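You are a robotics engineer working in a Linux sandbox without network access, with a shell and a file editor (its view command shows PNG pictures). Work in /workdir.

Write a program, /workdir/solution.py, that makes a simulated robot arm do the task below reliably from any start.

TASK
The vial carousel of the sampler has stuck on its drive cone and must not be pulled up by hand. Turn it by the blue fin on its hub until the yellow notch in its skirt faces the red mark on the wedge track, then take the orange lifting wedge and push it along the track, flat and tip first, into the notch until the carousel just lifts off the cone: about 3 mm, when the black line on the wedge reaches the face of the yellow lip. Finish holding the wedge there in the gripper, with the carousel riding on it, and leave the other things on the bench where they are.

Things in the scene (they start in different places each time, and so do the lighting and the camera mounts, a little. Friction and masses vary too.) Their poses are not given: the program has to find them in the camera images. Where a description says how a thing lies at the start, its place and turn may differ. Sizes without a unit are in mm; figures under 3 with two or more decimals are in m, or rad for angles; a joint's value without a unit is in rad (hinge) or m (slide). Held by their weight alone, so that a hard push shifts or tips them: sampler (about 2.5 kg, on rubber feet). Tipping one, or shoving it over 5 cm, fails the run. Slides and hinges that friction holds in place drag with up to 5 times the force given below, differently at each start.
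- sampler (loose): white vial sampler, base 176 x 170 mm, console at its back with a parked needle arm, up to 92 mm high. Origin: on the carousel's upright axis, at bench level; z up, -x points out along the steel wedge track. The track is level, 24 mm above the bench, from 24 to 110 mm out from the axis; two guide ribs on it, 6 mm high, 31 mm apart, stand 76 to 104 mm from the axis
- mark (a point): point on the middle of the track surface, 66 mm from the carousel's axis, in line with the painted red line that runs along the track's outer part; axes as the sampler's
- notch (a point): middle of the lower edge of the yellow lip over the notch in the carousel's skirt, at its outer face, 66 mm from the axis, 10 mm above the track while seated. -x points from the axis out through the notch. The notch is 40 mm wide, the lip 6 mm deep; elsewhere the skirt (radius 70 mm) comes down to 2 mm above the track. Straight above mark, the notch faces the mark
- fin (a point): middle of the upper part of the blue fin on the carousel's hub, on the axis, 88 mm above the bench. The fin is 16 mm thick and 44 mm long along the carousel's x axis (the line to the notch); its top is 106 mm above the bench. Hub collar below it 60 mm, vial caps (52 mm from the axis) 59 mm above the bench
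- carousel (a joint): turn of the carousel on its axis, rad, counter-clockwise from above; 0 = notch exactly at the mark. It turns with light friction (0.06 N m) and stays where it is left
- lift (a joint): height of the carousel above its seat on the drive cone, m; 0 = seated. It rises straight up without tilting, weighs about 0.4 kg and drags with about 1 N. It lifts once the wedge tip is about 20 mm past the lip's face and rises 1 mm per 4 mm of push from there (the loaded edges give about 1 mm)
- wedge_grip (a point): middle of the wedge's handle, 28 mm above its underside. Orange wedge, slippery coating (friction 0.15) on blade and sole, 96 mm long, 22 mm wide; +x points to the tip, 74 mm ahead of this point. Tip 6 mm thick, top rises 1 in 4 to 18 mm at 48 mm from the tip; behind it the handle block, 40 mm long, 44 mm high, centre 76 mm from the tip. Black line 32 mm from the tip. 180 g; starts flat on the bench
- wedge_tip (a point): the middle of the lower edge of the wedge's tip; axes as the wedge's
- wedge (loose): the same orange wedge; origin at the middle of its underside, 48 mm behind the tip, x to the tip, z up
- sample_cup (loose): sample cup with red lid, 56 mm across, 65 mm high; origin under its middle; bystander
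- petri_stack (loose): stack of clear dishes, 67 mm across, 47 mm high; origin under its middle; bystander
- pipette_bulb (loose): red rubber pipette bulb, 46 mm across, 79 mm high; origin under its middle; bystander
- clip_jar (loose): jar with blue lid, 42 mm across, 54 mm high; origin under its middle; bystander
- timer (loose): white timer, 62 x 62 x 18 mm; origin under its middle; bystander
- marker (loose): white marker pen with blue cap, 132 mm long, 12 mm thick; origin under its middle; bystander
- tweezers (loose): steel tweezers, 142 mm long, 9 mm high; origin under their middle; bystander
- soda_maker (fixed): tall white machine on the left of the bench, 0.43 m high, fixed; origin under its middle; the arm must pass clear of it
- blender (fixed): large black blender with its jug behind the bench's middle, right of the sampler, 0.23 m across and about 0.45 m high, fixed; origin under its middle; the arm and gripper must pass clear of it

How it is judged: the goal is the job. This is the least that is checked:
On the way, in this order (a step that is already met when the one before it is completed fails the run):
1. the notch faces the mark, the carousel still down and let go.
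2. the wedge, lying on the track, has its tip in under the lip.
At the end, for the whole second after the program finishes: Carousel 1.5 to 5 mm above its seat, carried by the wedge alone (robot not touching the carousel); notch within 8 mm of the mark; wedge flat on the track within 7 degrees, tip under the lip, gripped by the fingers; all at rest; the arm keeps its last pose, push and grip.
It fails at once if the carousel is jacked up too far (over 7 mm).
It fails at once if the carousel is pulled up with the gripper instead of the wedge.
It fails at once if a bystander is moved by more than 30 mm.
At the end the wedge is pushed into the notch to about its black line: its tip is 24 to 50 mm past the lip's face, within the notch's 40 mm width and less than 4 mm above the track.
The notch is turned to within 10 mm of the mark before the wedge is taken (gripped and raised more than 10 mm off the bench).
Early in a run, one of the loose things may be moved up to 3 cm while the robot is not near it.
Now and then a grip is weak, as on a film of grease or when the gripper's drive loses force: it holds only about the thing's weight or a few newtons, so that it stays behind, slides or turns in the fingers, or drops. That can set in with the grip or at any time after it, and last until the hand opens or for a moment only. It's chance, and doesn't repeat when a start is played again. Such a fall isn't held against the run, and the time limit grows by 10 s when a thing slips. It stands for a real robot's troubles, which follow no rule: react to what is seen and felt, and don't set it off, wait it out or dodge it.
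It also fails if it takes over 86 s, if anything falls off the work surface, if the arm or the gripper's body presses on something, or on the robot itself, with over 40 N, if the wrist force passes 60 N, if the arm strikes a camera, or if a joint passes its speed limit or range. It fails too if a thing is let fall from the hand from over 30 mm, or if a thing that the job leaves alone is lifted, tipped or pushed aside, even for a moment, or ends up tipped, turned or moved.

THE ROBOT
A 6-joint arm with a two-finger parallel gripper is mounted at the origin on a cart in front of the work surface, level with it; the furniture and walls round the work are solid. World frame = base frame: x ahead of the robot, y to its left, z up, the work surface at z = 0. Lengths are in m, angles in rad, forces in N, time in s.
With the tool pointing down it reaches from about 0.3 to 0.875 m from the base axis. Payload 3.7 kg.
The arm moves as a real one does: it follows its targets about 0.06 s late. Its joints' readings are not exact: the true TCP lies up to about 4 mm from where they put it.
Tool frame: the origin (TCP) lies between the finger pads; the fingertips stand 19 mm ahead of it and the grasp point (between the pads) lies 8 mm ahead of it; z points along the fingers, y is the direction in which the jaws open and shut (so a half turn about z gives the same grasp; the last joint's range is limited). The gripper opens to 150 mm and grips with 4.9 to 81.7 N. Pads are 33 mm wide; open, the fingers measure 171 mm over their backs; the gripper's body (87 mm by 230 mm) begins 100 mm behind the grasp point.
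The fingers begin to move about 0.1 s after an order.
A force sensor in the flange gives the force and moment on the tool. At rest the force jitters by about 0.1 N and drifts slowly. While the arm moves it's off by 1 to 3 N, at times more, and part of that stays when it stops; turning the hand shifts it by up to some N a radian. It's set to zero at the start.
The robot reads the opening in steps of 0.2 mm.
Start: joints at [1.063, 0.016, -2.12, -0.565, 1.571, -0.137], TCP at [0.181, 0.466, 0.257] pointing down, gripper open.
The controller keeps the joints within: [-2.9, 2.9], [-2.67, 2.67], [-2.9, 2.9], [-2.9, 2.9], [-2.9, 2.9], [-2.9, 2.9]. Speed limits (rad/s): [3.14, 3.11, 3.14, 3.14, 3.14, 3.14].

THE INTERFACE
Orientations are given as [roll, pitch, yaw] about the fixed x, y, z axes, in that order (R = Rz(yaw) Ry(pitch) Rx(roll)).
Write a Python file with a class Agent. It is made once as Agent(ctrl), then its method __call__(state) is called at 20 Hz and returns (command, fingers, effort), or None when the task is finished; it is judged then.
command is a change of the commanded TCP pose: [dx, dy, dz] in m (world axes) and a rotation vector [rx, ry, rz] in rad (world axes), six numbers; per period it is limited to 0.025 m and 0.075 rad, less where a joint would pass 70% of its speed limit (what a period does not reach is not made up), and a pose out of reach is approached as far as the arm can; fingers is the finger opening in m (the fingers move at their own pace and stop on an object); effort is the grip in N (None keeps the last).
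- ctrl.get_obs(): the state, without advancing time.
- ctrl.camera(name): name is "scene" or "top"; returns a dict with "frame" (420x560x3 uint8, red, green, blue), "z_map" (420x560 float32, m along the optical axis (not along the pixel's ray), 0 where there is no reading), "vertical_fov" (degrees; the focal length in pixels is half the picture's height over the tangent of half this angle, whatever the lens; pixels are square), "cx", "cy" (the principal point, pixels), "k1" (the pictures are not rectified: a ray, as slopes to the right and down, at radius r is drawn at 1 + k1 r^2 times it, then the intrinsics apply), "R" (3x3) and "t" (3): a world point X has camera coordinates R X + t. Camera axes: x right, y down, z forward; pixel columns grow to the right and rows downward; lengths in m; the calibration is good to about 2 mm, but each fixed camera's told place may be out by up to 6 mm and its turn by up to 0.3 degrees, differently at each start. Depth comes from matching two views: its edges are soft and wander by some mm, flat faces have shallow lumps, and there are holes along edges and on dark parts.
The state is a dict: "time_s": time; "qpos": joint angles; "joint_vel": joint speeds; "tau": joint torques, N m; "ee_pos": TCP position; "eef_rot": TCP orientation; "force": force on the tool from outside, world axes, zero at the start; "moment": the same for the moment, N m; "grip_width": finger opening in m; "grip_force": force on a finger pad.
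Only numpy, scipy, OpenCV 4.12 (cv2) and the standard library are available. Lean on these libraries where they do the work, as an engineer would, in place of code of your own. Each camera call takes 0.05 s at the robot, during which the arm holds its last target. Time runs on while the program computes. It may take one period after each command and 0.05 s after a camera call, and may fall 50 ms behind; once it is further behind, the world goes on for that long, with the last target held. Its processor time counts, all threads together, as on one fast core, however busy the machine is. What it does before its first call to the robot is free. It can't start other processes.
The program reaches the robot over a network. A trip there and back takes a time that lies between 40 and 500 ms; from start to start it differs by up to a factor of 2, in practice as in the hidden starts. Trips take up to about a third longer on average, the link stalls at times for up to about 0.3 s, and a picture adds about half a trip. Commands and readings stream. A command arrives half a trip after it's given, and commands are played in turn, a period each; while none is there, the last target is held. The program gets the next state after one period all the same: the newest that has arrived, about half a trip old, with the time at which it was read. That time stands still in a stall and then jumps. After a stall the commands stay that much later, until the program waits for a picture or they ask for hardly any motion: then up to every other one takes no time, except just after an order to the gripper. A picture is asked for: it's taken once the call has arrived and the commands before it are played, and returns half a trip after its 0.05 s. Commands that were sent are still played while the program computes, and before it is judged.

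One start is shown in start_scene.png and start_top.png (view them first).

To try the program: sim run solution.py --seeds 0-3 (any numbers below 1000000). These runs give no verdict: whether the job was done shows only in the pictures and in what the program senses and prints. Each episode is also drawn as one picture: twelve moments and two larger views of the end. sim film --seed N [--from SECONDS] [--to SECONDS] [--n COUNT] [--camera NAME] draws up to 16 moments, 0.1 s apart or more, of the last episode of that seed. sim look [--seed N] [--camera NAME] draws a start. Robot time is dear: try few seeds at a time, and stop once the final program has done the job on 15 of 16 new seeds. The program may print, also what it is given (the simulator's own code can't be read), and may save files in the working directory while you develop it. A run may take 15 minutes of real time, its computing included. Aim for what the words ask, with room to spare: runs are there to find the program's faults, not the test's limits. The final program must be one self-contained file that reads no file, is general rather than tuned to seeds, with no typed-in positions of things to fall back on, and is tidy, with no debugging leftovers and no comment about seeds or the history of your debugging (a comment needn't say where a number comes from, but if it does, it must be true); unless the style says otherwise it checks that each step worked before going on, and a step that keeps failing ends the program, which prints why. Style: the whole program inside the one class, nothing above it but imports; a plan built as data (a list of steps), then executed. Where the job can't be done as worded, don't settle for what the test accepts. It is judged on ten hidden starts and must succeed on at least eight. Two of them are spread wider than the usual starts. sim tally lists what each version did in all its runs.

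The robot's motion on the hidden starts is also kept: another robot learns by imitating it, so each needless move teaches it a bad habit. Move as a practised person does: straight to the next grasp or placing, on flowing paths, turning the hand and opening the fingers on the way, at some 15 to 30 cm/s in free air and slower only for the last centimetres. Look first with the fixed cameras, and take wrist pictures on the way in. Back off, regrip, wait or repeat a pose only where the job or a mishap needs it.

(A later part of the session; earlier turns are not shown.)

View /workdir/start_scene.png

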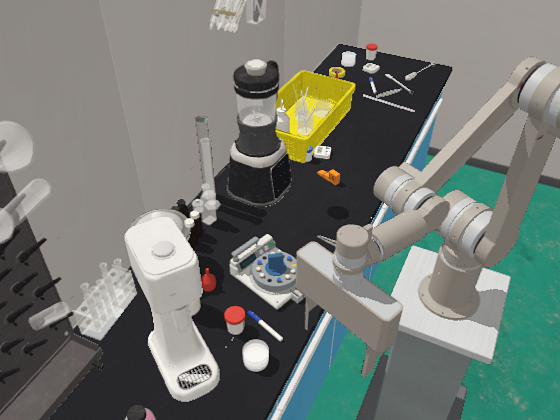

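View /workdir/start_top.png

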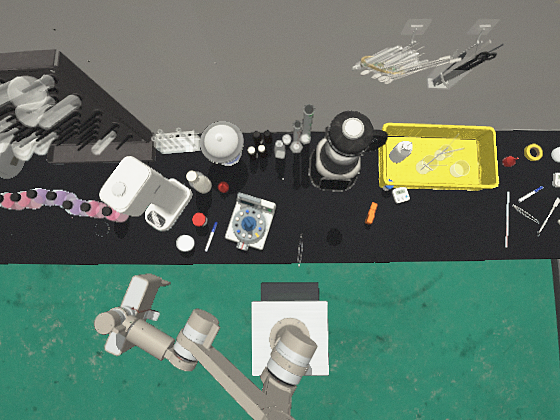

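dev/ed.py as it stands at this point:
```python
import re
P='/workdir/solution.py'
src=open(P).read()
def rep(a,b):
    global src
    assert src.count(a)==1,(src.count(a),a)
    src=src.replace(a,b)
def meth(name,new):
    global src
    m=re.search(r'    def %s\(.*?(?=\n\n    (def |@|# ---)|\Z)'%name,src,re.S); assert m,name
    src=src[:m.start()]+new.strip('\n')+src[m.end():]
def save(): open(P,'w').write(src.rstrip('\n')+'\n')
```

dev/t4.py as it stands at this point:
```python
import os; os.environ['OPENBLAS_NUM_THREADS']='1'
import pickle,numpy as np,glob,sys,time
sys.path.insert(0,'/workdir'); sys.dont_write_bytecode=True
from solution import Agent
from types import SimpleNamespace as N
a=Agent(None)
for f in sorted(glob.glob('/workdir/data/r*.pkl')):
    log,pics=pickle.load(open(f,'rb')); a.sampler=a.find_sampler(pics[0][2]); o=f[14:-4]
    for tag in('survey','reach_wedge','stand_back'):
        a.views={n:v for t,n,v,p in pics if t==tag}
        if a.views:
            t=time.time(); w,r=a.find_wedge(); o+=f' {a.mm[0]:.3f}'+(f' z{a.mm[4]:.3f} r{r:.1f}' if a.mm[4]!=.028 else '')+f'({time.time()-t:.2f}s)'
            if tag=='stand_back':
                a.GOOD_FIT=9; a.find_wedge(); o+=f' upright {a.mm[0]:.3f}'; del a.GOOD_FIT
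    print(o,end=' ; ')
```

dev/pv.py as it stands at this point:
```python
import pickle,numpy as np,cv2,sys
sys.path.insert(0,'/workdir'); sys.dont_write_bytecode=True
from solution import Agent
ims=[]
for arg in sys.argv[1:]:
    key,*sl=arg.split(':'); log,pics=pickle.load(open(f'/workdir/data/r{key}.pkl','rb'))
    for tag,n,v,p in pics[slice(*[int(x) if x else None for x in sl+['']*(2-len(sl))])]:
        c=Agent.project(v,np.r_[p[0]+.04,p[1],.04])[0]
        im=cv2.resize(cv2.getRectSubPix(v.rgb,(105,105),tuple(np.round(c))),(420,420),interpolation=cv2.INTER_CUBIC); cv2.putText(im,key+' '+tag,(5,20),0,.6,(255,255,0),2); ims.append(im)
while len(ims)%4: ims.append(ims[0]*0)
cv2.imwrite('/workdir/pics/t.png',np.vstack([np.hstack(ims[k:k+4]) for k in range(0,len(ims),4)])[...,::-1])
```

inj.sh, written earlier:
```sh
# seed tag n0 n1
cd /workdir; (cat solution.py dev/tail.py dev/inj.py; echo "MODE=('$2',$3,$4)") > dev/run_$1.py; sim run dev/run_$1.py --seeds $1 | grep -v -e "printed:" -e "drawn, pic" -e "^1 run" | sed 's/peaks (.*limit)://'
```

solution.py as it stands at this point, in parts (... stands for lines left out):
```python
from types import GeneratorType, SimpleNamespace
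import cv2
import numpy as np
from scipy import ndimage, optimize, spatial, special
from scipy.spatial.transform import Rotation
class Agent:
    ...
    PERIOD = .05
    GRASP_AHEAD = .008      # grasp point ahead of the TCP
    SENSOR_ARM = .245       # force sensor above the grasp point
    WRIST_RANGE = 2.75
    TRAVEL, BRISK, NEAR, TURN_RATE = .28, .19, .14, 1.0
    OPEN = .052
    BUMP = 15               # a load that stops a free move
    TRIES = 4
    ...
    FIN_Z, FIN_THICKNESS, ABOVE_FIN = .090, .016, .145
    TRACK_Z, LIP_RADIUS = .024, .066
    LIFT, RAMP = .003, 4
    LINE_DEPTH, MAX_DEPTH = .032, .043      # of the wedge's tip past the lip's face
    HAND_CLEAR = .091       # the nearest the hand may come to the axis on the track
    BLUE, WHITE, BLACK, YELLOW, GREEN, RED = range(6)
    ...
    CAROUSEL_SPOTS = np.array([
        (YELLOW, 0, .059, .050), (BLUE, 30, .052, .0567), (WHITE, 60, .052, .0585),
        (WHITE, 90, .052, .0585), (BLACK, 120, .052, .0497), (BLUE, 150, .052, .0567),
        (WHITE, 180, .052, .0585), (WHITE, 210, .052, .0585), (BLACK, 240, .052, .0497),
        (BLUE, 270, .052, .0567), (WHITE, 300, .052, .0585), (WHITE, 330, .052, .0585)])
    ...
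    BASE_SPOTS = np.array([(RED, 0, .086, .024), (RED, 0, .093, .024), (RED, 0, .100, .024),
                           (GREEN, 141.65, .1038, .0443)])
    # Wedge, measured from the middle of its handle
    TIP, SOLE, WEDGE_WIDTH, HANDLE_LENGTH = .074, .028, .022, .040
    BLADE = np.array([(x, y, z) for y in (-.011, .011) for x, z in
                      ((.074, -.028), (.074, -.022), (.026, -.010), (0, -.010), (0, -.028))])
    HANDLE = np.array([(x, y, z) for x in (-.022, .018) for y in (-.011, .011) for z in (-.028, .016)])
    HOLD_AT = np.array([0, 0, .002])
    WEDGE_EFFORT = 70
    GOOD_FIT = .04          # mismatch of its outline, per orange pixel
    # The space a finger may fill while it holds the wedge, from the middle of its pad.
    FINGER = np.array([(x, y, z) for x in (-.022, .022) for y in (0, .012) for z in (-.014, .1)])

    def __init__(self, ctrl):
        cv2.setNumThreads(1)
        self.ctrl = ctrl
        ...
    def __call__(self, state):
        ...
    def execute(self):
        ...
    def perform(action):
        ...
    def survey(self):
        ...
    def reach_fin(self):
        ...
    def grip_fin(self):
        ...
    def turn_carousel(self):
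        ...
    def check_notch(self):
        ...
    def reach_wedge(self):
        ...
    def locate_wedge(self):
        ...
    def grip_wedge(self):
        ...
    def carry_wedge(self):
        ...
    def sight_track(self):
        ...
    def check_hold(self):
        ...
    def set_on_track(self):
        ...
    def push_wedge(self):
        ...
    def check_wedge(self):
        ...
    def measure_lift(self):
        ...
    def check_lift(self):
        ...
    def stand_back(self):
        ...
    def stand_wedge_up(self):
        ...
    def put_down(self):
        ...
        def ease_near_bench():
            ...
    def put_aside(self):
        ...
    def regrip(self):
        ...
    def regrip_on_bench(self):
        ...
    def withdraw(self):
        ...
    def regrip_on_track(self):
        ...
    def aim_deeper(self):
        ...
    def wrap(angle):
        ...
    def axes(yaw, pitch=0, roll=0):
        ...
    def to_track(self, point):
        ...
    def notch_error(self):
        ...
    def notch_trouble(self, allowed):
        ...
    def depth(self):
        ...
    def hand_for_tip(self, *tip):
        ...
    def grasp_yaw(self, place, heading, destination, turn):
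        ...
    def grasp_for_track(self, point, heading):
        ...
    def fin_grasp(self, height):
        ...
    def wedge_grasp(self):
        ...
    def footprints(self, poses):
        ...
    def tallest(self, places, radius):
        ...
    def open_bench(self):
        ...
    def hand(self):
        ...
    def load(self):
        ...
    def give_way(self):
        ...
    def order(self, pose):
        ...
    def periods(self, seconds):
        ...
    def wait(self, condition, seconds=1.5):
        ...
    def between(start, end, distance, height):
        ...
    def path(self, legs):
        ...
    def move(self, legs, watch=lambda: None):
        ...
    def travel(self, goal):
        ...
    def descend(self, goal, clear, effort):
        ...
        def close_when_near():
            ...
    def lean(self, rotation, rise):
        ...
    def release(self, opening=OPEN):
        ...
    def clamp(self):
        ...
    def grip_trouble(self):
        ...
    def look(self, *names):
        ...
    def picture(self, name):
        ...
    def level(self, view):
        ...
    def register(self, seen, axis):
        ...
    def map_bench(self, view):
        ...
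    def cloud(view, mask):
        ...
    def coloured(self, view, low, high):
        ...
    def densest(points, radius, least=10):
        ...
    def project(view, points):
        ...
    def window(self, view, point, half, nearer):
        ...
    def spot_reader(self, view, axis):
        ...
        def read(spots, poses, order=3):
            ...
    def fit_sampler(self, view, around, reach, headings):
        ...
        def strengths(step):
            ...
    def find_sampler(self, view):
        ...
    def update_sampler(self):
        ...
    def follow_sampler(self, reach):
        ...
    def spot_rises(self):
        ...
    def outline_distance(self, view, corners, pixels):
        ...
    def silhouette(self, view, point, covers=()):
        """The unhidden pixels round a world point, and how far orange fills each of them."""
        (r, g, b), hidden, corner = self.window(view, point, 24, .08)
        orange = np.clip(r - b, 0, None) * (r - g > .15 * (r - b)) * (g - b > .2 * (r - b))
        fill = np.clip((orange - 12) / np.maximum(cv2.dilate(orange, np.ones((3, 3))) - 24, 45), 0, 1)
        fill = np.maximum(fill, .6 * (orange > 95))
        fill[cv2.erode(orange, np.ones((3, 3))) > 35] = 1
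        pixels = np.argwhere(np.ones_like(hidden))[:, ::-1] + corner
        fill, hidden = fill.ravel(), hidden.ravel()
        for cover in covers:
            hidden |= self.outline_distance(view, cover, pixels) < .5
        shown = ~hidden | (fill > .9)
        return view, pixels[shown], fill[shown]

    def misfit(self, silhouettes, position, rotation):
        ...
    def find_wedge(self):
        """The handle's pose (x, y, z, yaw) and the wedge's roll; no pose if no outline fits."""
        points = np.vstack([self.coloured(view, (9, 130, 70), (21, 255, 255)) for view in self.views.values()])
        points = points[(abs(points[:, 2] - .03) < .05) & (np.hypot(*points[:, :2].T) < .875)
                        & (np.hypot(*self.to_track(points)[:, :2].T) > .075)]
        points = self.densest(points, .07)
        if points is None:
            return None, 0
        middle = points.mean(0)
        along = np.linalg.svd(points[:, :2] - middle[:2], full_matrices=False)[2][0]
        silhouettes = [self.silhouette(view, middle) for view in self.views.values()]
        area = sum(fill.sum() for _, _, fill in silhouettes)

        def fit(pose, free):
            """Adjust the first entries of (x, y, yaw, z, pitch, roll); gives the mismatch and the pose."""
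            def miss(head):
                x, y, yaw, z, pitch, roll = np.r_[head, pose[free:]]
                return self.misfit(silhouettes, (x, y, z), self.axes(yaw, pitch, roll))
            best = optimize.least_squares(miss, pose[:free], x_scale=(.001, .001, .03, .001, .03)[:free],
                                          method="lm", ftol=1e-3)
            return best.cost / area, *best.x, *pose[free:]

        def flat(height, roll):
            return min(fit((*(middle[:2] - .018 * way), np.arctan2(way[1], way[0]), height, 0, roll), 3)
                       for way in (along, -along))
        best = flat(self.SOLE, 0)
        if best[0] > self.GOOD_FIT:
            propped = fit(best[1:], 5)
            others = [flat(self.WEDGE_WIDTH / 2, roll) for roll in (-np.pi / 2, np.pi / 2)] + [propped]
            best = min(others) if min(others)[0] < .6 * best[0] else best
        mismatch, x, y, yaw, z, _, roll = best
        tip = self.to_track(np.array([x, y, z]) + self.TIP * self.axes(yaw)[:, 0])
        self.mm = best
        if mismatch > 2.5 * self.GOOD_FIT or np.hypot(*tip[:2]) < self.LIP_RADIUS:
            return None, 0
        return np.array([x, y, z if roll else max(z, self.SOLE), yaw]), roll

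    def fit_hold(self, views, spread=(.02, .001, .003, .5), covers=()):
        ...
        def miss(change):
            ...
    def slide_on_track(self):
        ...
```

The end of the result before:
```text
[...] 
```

```bash
cd /workdir/dev; cat > t5.py <<'E'
import pickle,numpy as np,sys,cv2
sys.path.insert(0,'/workdir'); sys.dont_write_bytecode=True
from solution import Agent
a=Agent(None); cols=[]
for k in('16','575','6018','2806'):
  log,pics=pickle.load(open(f'/workdir/data/r{k}.pkl','rb')); a.sampler=a.find_sampler(pics[0][2])
  a.views={n:v for t,n,v,p in pics if t=='survey'}; w,_=a.find_wedge()
  for v in a.views.values():
    s=a.silhouette(v,w[:3]); r=a.misfit([s],w[:3],a.axes(w[3])); c=s[1].min(0); p=s[1]-c
    F=np.zeros((48,48)); R=F.copy(); F[p[:,1],p[:,0]]=s[2]; R[p[:,1],p[:,0]]=r
    cols.append(np.vstack([v.rgb[c[1]:c[1]+48,c[0]:c[0]+48],np.dstack([F*255]*3),np.dstack([R*127+128]*3)]).astype(np.uint8))
cv2.imwrite('/workdir/pics/t.png',cv2.resize(np.hstack(cols),None,fx=5,fy=5,interpolation=0)[...,::-1])
E
python3 t5.py
```

View /workdir/pics/t.png

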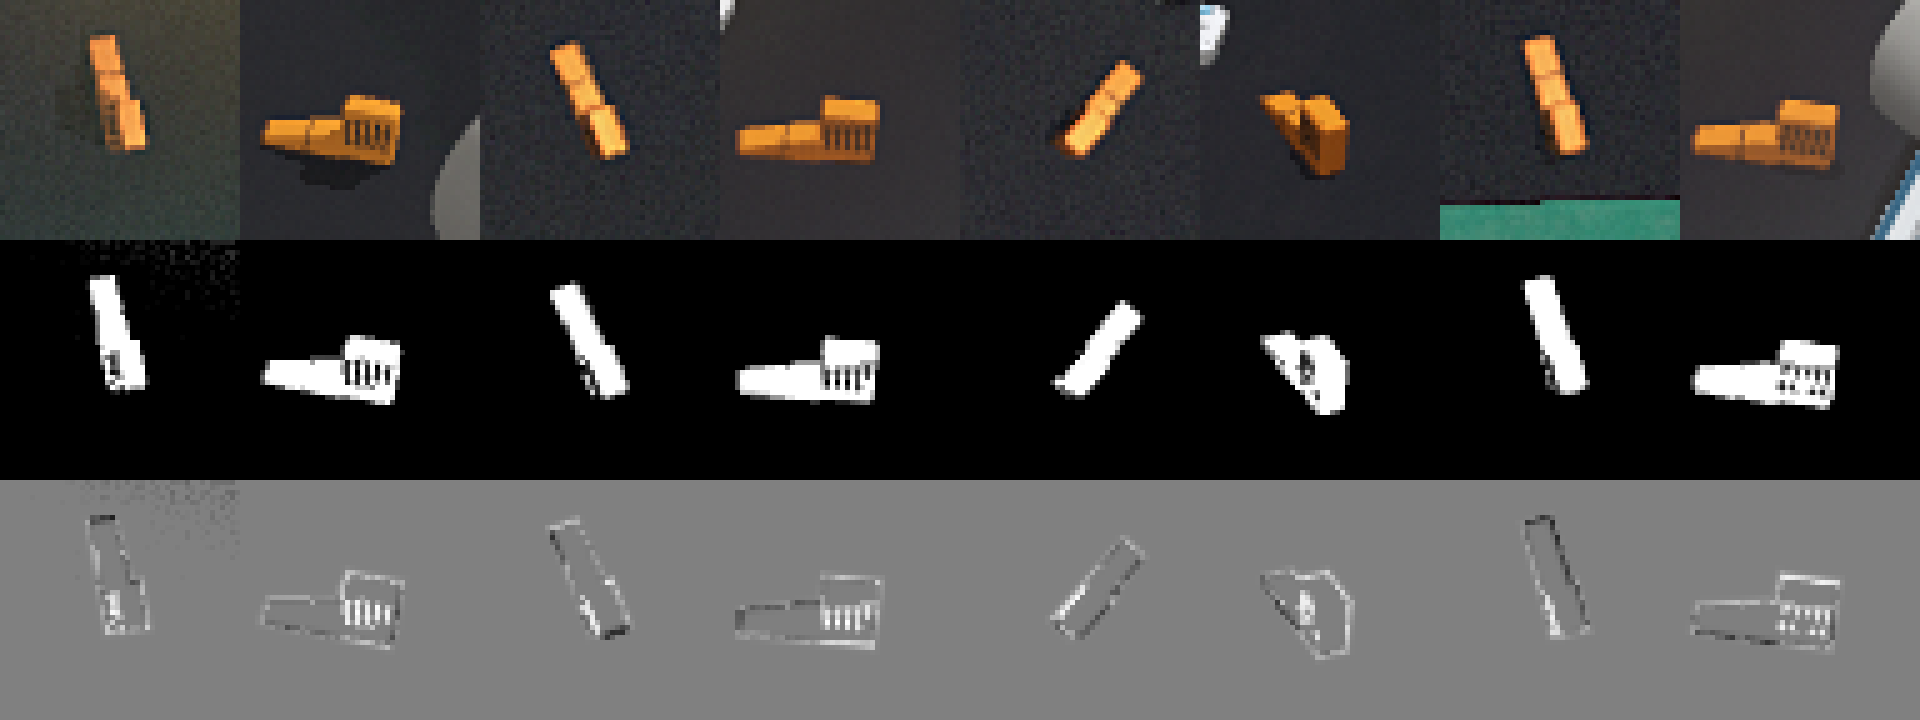

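```bash
cd /workdir/dev; cat > e5.py <<'E'
import ed
from ed import rep,meth
rep('''        fill[cv2.erode(orange, np.ones((3, 3))) > 35] = 1
''','''        solid = cv2.morphologyEx(orange, cv2.MORPH_CLOSE, np.ones((3, 3))) > 35      # across the grooves
        fill[ndimage.binary_erosion(ndimage.binary_fill_holes(solid), np.ones((3, 3)))] = 1
''')
rep("GOOD_FIT = .04 ","GOOD_FIT = .025")
rep("2.5 * self.GOOD_FIT","3 * self.GOOD_FIT")
ed.save()
E
python3 e5.py; python3 t4.py; echo; bash inj.sh 6 set_on_track 1 9; bash inj.sh 11 carry_wedge 7 17; bash inj.sh 8 set_on_track 26 34
```

```text
r1069 0.015(0.06s) ; r1288 0.030(0.34s) 0.021(0.02s) ; r16 0.020(0.05s) 0.012(0.04s) ; r2202 0.021(0.04s) 0.013(0.03s) ; r2806 0.031(0.24s) 0.017(0.04s) ; r2879 0.026(0.22s) 0.021(0.02s) ; r3316 0.024(0.03s) 0.017(0.02s) ; r3585 0.020(0.04s) 0.017(0.02s) ; r3627 0.031(0.15s) 0.017(0.02s) ; r3896 0.020(0.07s) 0.015(0.03s) ; r5105 0.017(0.03s) 0.012(0.04s) 0.016 z0.011 r1.6(0.18s) upright 0.069 ; r5660 0.013(0.06s) 0.014(0.07s) ; r575 0.027(0.15s) 0.018(0.02s) ; r5894 0.020(0.03s) 0.019(0.02s) ; r6018 0.035(0.22s) 0.021(0.02s) 0.020(0.03s) upright 0.020 ; r6161 0.026(0.25s) 0.020(0.02s) ; r6285 0.020(0.03s) 0.020(0.05s) ; r7596 0.022(0.04s) 0.019(0.02s) ; r7832 0.021(0.04s) 0.020(0.02s) ; r7947 0.021(0.03s) 0.020(0.05s) ; r8071 0.022(0.05s) 0.013(0.02s) ; r8104 0.023(0.04s) 0.016(0.01s) ; r8137 0.014(0.03s) 0.008(0.03s) ; r8301 0.022(0.03s) 0.026(0.08s) ; r8406 0.022(0.03s) 0.019(0.04s) 0.015 z0.011 r1.6(0.19s) upright 0.044 ; r8563 0.017(0.04s) 0.014(0.05s) ; r8776 0.022(0.03s) 0.017(0.02s) ; r9445 0.016(0.03s) 0.012(0.02s) ; r9548 0.018(0.03s) 0.015(0.02s) ; r9946 0.017(0.03s) 0.016(0.02s) ; rs1 0.017(0.03s) 0.012(0.03s) 0.016 z0.011 r1.6(0.17s) upright 0.069 ; rs2 0.022(0.03s) 0.019(0.04s) 0.015 z0.011 r1.6(0.15s) upright 0.044 ; ru1 0.035(0.22s) 0.021(0.02s) 0.020(0.03s) upright 0.020 ; 
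seed 6: ran (45.23 s, 0.28 s of it while the program computed)
   {'wrist_N': 9.05, 'joint_speed': 0.48}
    13.7 s, set on track: the wedge is not square between the fingers
    16.2 s, locate wedge: the wedge lies on its side
    log 5105 dips [('set_on_track', 13.5, 0)] shift [3.3, -2.2] | mm [0.012, 0.469, -0.262, 0.128, 0.028, 0.0, 0.0] | fit [-1.3, 0.9, -0.2, 0.4] | land 15.0 | withdraw:the wedge is not in the hand | stand_back:None | mm [0.016, 0.386, 0.049, -0.187, 0.011, 0.0, 1.571] | stand_wedge_up:None | mm [0.023, 0.441, -0.301, 2.57, 0.028, 0.0, 0.0]
    31.6 s, grip wedge: the wedge is not square between the fingers
    log 5105 dips [('set_on_track', 13.5, 0)] shift [3.3, -2.2] | mm [0.012, 0.469, -0.262, 0.128, 0.028, 0.0, 0.0] | fit [-1.3, 0.9, -0.2, 0.4] | land 15.0 | withdraw:the wedge is not in the hand | stand_back:None | mm [0.016, 0.386, 0.049, -0.187, 0.011, 0.0, 1.571] | stand_wedge_up:None | mm [0.023, 0.441, -0.301, 2.57, 0.028, 0.0, 0.0] | stand_back:None | mm [0.021, 0.441, -0.302, 2.563, 0.028, 0.0, 0.0]
    35.6 s, grip wedge: the wedge is not square between the fingers
    log 5105 dips [('set_on_track', 13.5, 0)] shift [3.3, -2.2] | mm [0.012, 0.469, -0.262, 0.128, 0.028, 0.0, 0.0] | fit [-1.3, 0.9, -0.2, 0.4] | land 15.0 | withdraw:the wedge is not in the hand | stand_back:None | mm [0.016, 0.386, 0.049, -0.187, 0.011, 0.0, 1.571] | stand_wedge_up:None | mm [0.023, 0.441, -0.301, 2.57, 0.028, 0.0, 0.0] | stand_back:None | mm [0.021, 0.441, -0.302, 2.563, 0.028, 0.0, 0.0] | stand_back:None | mm [0.02, 0.441, -0.302, 2.566, 0.028, 0.0, 0.0]
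    39.7 s, grip wedge: the wedge is not square between the fingers
    log 5105 dips [('set_on_track', 13.5, 0)] shift [3.3, -2.2] | mm [0.012, 0.469, -0.262, 0.128, 0.028, 0.0, 0.0] | fit [-1.3, 0.9, -0.2, 0.4] | land 15.0 | withdraw:the wedge is not in the hand | stand_back:None | mm [0.016, 0.386, 0.049, -0.187, 0.011, 0.0, 1.571] | stand_wedge_up:None | mm [0.023, 0.441, -0.301, 2.57, 0.028, 0.0, 0.0] | stand_back:None | mm [0.021, 0.441, -0.302, 2.563, 0.028, 0.0, 0.0] | stand_back:None | mm [0.02, 0.441, -0.302, 2.566, 0.028, 0.0, 0.0] | stand_back:None | mm [0.021, 0.441, -0.302, 2.564, 0.028, 0.0, 0.0]
    43.7 s, grip wedge: the wedge is not square between the fingers
    Giving up: 'grip wedge' failed 4 times.
    log 5105 dips [('set_on_track', 13.5, 0)] shift [3.3, -2.2] | mm [0.012, 0.469, -0.262, 0.128, 0.028, 0.0, 0.0] | fit [-1.3, 0.9, -0.2, 0.4] | land 15.0 | withdraw:the wedge is not in the hand | stand_back:None | mm [0.016, 0.386, 0.049, -0.187, 0.011, 0.0, 1.571] | stand_wedge_up:None | mm [0.023, 0.441, -0.301, 2.57, 0.028, 0.0, 0.0] | stand_back:None | mm [0.021, 0.441, -0.302, 2.563, 0.028, 0.0, 0.0] | stand_back:None | mm [0.02, 0.441, -0.302, 2.566, 0.028, 0.0, 0.0] | stand_back:None | mm [0.021, 0.441, -0.302, 2.564, 0.028, 0.0, 0.0]
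seed 11: ran (42.12 s, 0.5 s of it while the program computed)
   {'wrist_N': 9.34, 'joint_speed': 0.37}
    10.6 s, carry wedge: the wedge is not square between the fingers
    15.2 s, locate wedge: the wedge lies on its side
    log 8406 dips [('carry_wedge', 10.3, 0), ('stand_wedge_up', 18.2, 27)] shift [0.9, 0.0] | mm [0.019, 0.45, -0.467, 0.612, 0.028, 0.0, 0.0] | fit [-6.0, -1.6, 12.2, 0.5] | regrip_on_bench:the wedge is not square between the fingers | stand_back:None | mm [0.018, 0.454, -0.466, 0.423, 0.011, 0.0, 1.571] | stand_wedge_up:None | mm [0.014, 0.447, -0.576, 2.286, -0.046, 0.028, 0.0]
    28.9 s, grip wedge: the wedge is not square between the fingers
    log 8406 dips [('carry_wedge', 10.3, 0), ('stand_wedge_up', 18.2, 27)] shift [0.9, 0.0] | mm [0.019, 0.45, -0.467, 0.612, 0.028, 0.0, 0.0] | fit [-6.0, -1.6, 12.2, 0.5] | regrip_on_bench:the wedge is not square between the fingers | stand_back:None | mm [0.018, 0.454, -0.466, 0.423, 0.011, 0.0, 1.571] | stand_wedge_up:None | mm [0.014, 0.447, -0.576, 2.286, -0.046, 0.028, 0.0] | stand_back:None | mm [0.032, 0.421, -0.48, 2.27, 0.028, 0.0, 0.0]
    33.0 s, grip wedge: the wedge is not square between the fingers
    log 8406 dips [('carry_wedge', 10.3, 0), ('stand_wedge_up', 18.2, 27)] shift [0.9, 0.0] | mm [0.019, 0.45, -0.467, 0.612, 0.028, 0.0, 0.0] | fit [-6.0, -1.6, 12.2, 0.5] | regrip_on_bench:the wedge is not square between the fingers | stand_back:None | mm [0.018, 0.454, -0.466, 0.423, 0.011, 0.0, 1.571] | stand_wedge_up:None | mm [0.014, 0.447, -0.576, 2.286, -0.046, 0.028, 0.0] | stand_back:None | mm [0.032, 0.421, -0.48, 2.27, 0.028, 0.0, 0.0] | stand_back:None | mm [0.026, 0.421, -0.478, 2.262, 0.028, 0.0, 0.0]
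    36.8 s, grip wedge: the wedge is not square between the fingers
    log 8406 dips [('carry_wedge', 10.3, 0), ('stand_wedge_up', 18.2, 27)] shift [0.9, 0.0] | mm [0.019, 0.45, -0.467, 0.612, 0.028, 0.0, 0.0] | fit [-6.0, -1.6, 12.2, 0.5] | regrip_on_bench:the wedge is not square between the fingers | stand_back:None | mm [0.018, 0.454, -0.466, 0.423, 0.011, 0.0, 1.571] | stand_wedge_up:None | mm [0.014, 0.447, -0.576, 2.286, -0.046, 0.028, 0.0] | stand_back:None | mm [0.032, 0.421, -0.48, 2.27, 0.028, 0.0, 0.0] | stand_back:None | mm [0.026, 0.421, -0.478, 2.262, 0.028, 0.0, 0.0] | stand_back:None | mm [0.027, 0.421, -0.478, 2.263, 0.028, 0.0, 0.0]
    40.7 s, grip wedge: the wedge is not square between the fingers
    Giving up: 'grip wedge' failed 4 times.
    log 8406 dips [('carry_wedge', 10.3, 0), ('stand_wedge_up', 18.2, 27)] shift [0.9, 0.0] | mm [0.019, 0.45, -0.467, 0.612, 0.028, 0.0, 0.0] | fit [-6.0, -1.6, 12.2, 0.5] | regrip_on_bench:the wedge is not square between the fingers | stand_back:None | mm [0.018, 0.454, -0.466, 0.423, 0.011, 0.0, 1.571] | stand_wedge_up:None | mm [0.014, 0.447, -0.576, 2.286, -0.046, 0.028, 0.0] | stand_back:None | mm [0.032, 0.421, -0.48, 2.27, 0.028, 0.0, 0.0] | stand_back:None | mm [0.026, 0.421, -0.478, 2.262, 0.028, 0.0, 0.0] | stand_back:None | mm [0.027, 0.421, -0.478, 2.263, 0.028, 0.0, 0.0]
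seed 8: ran (27.65 s, 0.22 s of it while the program computed)
   {'wrist_N': 30.74, 'joint_speed': 0.32}
    15.7 s, push wedge: the wedge jams
    Done: carousel 2.7 mm up, wedge 36.4 mm past the lip, notch 1.2 mm from the mark.
    log 2879 dips [('set_on_track', 14.7, 0)] shift [1.6, 0.6] | mm [0.021, 0.43, -0.374, -0.658, 0.028, 0.0, 0.0] | fit [-0.6, -0.4, 0.2, 1.0] | land -1.1 | F [-25.4, -0.5, 34.3] | regrip_on_track:the wedge is not under the lip | fit [-22.3, 1.0, -17.7, -16.9] | withdraw:None | fit [-2.1, -0.5, -1.6, 1.4] | land 0.3 | F [-4.7, 0.1, 6.2] | fit [-2.5, -0.3, -2.2, 0.0]
```

```bash
cd /workdir; python3 - <<'E'
import pickle,numpy as np
np.set_printoptions(suppress=True,linewidth=200)
log,pics=pickle.load(open('/workdir/data/r5105.pkl','rb'))
for tag,st,p,w in log[::8]:
    if 21<st['time_s']<32: print(f"{st['time_s']:.2f}",tag,p.round(3),st['ee_pos'].round(3),st['eef_rot'].round(2),st['qpos'].round(2),round(st['grip_width']*1e3,1),round(st['grip_force']))
E
python3 dev/pv.py 5105:8:11 8406:7:8
```

View /workdir/pics/t.png

```text
21.39 stand_wedge_up [ 0.412 -0.156  0.085 -0.222] [ 0.404 -0.102  0.095] [-3.14 -0.   -0.65] [-0.41  0.31 -2.61 -1.35  1.57  0.23] 39.3 70
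21.79 stand_wedge_up [ 0.42  -0.207  0.085  0.178] [ 0.412 -0.153  0.095] [ 3.14 -0.   -0.25] [-0.51  0.33 -2.55 -1.31  1.57 -0.26] 39.3 70
22.19 stand_wedge_up [ 0.428 -0.257  0.085  0.578] [ 0.419 -0.203  0.095] [ 3.14 -0.    0.15] [-0.6   0.36 -2.47 -1.26  1.57 -0.75] 39.3 70
22.59 stand_wedge_up [ 0.435 -0.301  0.085  0.931] [ 0.427 -0.253  0.095] [ 3.14 -0.    0.55] [-0.67  0.4  -2.38 -1.21  1.57 -1.22] 39.3 70
22.99 stand_wedge_up [ 0.435 -0.305  0.085  0.96 ] [ 0.435 -0.299  0.096] [3.14 0.   0.92] [-0.73  0.44 -2.28 -1.15  1.57 -1.65] 39.3 70
23.39 stand_wedge_up [ 0.435 -0.305  0.082  0.96 ] [ 0.436 -0.304  0.094] [ 3.14 -0.    0.96] [-0.74  0.45 -2.27 -1.15  1.58 -1.7 ] 39.3 70
23.79 stand_wedge_up [ 0.435 -0.305  0.073  0.96 ] [ 0.436 -0.304  0.09 ] [ 3.14 -0.11  0.96] [-0.79  0.45 -2.27 -1.13  1.68 -1.75] 39.3 70
24.19 stand_wedge_up [ 0.435 -0.305  0.06   0.96 ] [ 0.435 -0.304  0.081] [ 3.14 -0.4   0.96] [-0.92  0.48 -2.24 -1.02  1.95 -1.91] 39.3 70
24.59 stand_wedge_up [ 0.435 -0.305  0.049  0.96 ] [ 0.435 -0.305  0.067] [ 3.14 -0.8   0.96] [-1.07  0.56 -2.12 -0.68  2.27 -2.19] 39.3 70
24.99 stand_wedge_up [ 0.435 -0.305  0.044  0.96 ] [ 0.435 -0.305  0.057] [ 3.14 -1.12  0.96] [-1.14  0.67 -1.92 -0.21  2.46 -2.5 ] 39.3 70
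25.39 stand_wedge_up [ 0.435 -0.305  0.044  0.96 ] [ 0.435 -0.305  0.053] [ 3.14 -1.25  0.96] [-1.16  0.74 -1.8   0.03  2.51 -2.66] 39.3 70
25.79 stand_wedge_up [ 0.435 -0.305  0.044  0.96 ] [ 0.435 -0.305  0.053] [ 3.14 -1.26  0.96] [-1.16  0.74 -1.79  0.05  2.52 -2.67] 54.2 0
26.19 stand_wedge_up [ 0.435 -0.305  0.047  0.96 ] [ 0.435 -0.305  0.053] [-3.14 -1.26  0.96] [-1.16  0.74 -1.79  0.05  2.52 -2.67] 66.0 0
26.59 stand_wedge_up [ 0.435 -0.305  0.061  0.96 ] [ 0.435 -0.305  0.057] [-3.14 -1.17  0.96] [-1.15  0.69 -1.87 -0.11  2.48 -2.56] 66.0 0
26.99 stand_wedge_up [ 0.435 -0.305  0.085  0.96 ] [ 0.435 -0.304  0.074] [-3.14 -0.9   0.96] [-1.09  0.56 -2.07 -0.53  2.34 -2.27] 66.0 0
27.39 stand_wedge_up [ 0.435 -0.305  0.106  0.96 ] [ 0.435 -0.304  0.098] [-3.14 -0.5   0.96] [-0.97  0.44 -2.21 -0.89  2.04 -1.97] 66.0 0
27.79 stand_wedge_up [ 0.435 -0.305  0.117  0.96 ] [ 0.436 -0.304  0.118] [-3.14 -0.17  0.96] [-0.82  0.37 -2.24 -1.01  1.73 -1.78] 66.0 0
28.19 stand_wedge_up [ 0.435 -0.305  0.119  0.96 ] [ 0.435 -0.304  0.126] [-3.14 -0.02  0.96] [-0.75  0.36 -2.24 -1.02  1.59 -1.71] 66.0 0
28.97 grip_wedge [ 0.436 -0.304  0.115  1.111] [ 0.435 -0.304  0.128] [-3.14 -0.    0.96] [-0.74  0.35 -2.24 -1.02  1.57 -1.7 ] 66.0 0
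29.37 grip_wedge [ 0.437 -0.303  0.106  1.51 ] [ 0.437 -0.305  0.124] [3.14 0.   1.21] [-0.74  0.37 -2.24 -1.04  1.57 -1.95] 66.0 0
29.77 grip_wedge [ 0.439 -0.302  0.096  1.91 ] [ 0.439 -0.304  0.114] [3.14 0.   1.61] [-0.73  0.4  -2.25 -1.08  1.57 -2.34] 66.0 0
30.17 grip_wedge [ 0.44  -0.301  0.086  2.31 ] [ 0.44  -0.303  0.104] [3.14 0.   2.01] [-0.73  0.42 -2.26 -1.11  1.57 -2.74] 66.0 0
30.57 grip_wedge [ 0.441 -0.301  0.06   2.568] [ 0.479 -0.251  0.094] [-3.1   0.01  2.31] [-0.59  0.46 -2.24 -1.13  1.52 -2.9 ] 66.0 0
30.97 grip_wedge [ 0.441 -0.301  0.03   2.57 ] [ 0.503 -0.211  0.058] [-3.07  0.02  2.41] [-0.49  0.57 -2.24 -1.25  1.49 -2.9 ] 66.0 0
31.37 grip_wedge [ 0.441 -0.301  0.03   2.57 ] [ 0.502 -0.212  0.039] [-3.07  0.02  2.41] [-0.49  0.63 -2.25 -1.3   1.49 -2.9 ] 38.2 0
31.77 stand_back [ 0.441 -0.301  0.03   2.57 ] [ 0.501 -0.212  0.039] [-3.07  0.02  2.41] [-0.49  0.63 -2.25 -1.3   1.49 -2.9 ] 0.4 0
```

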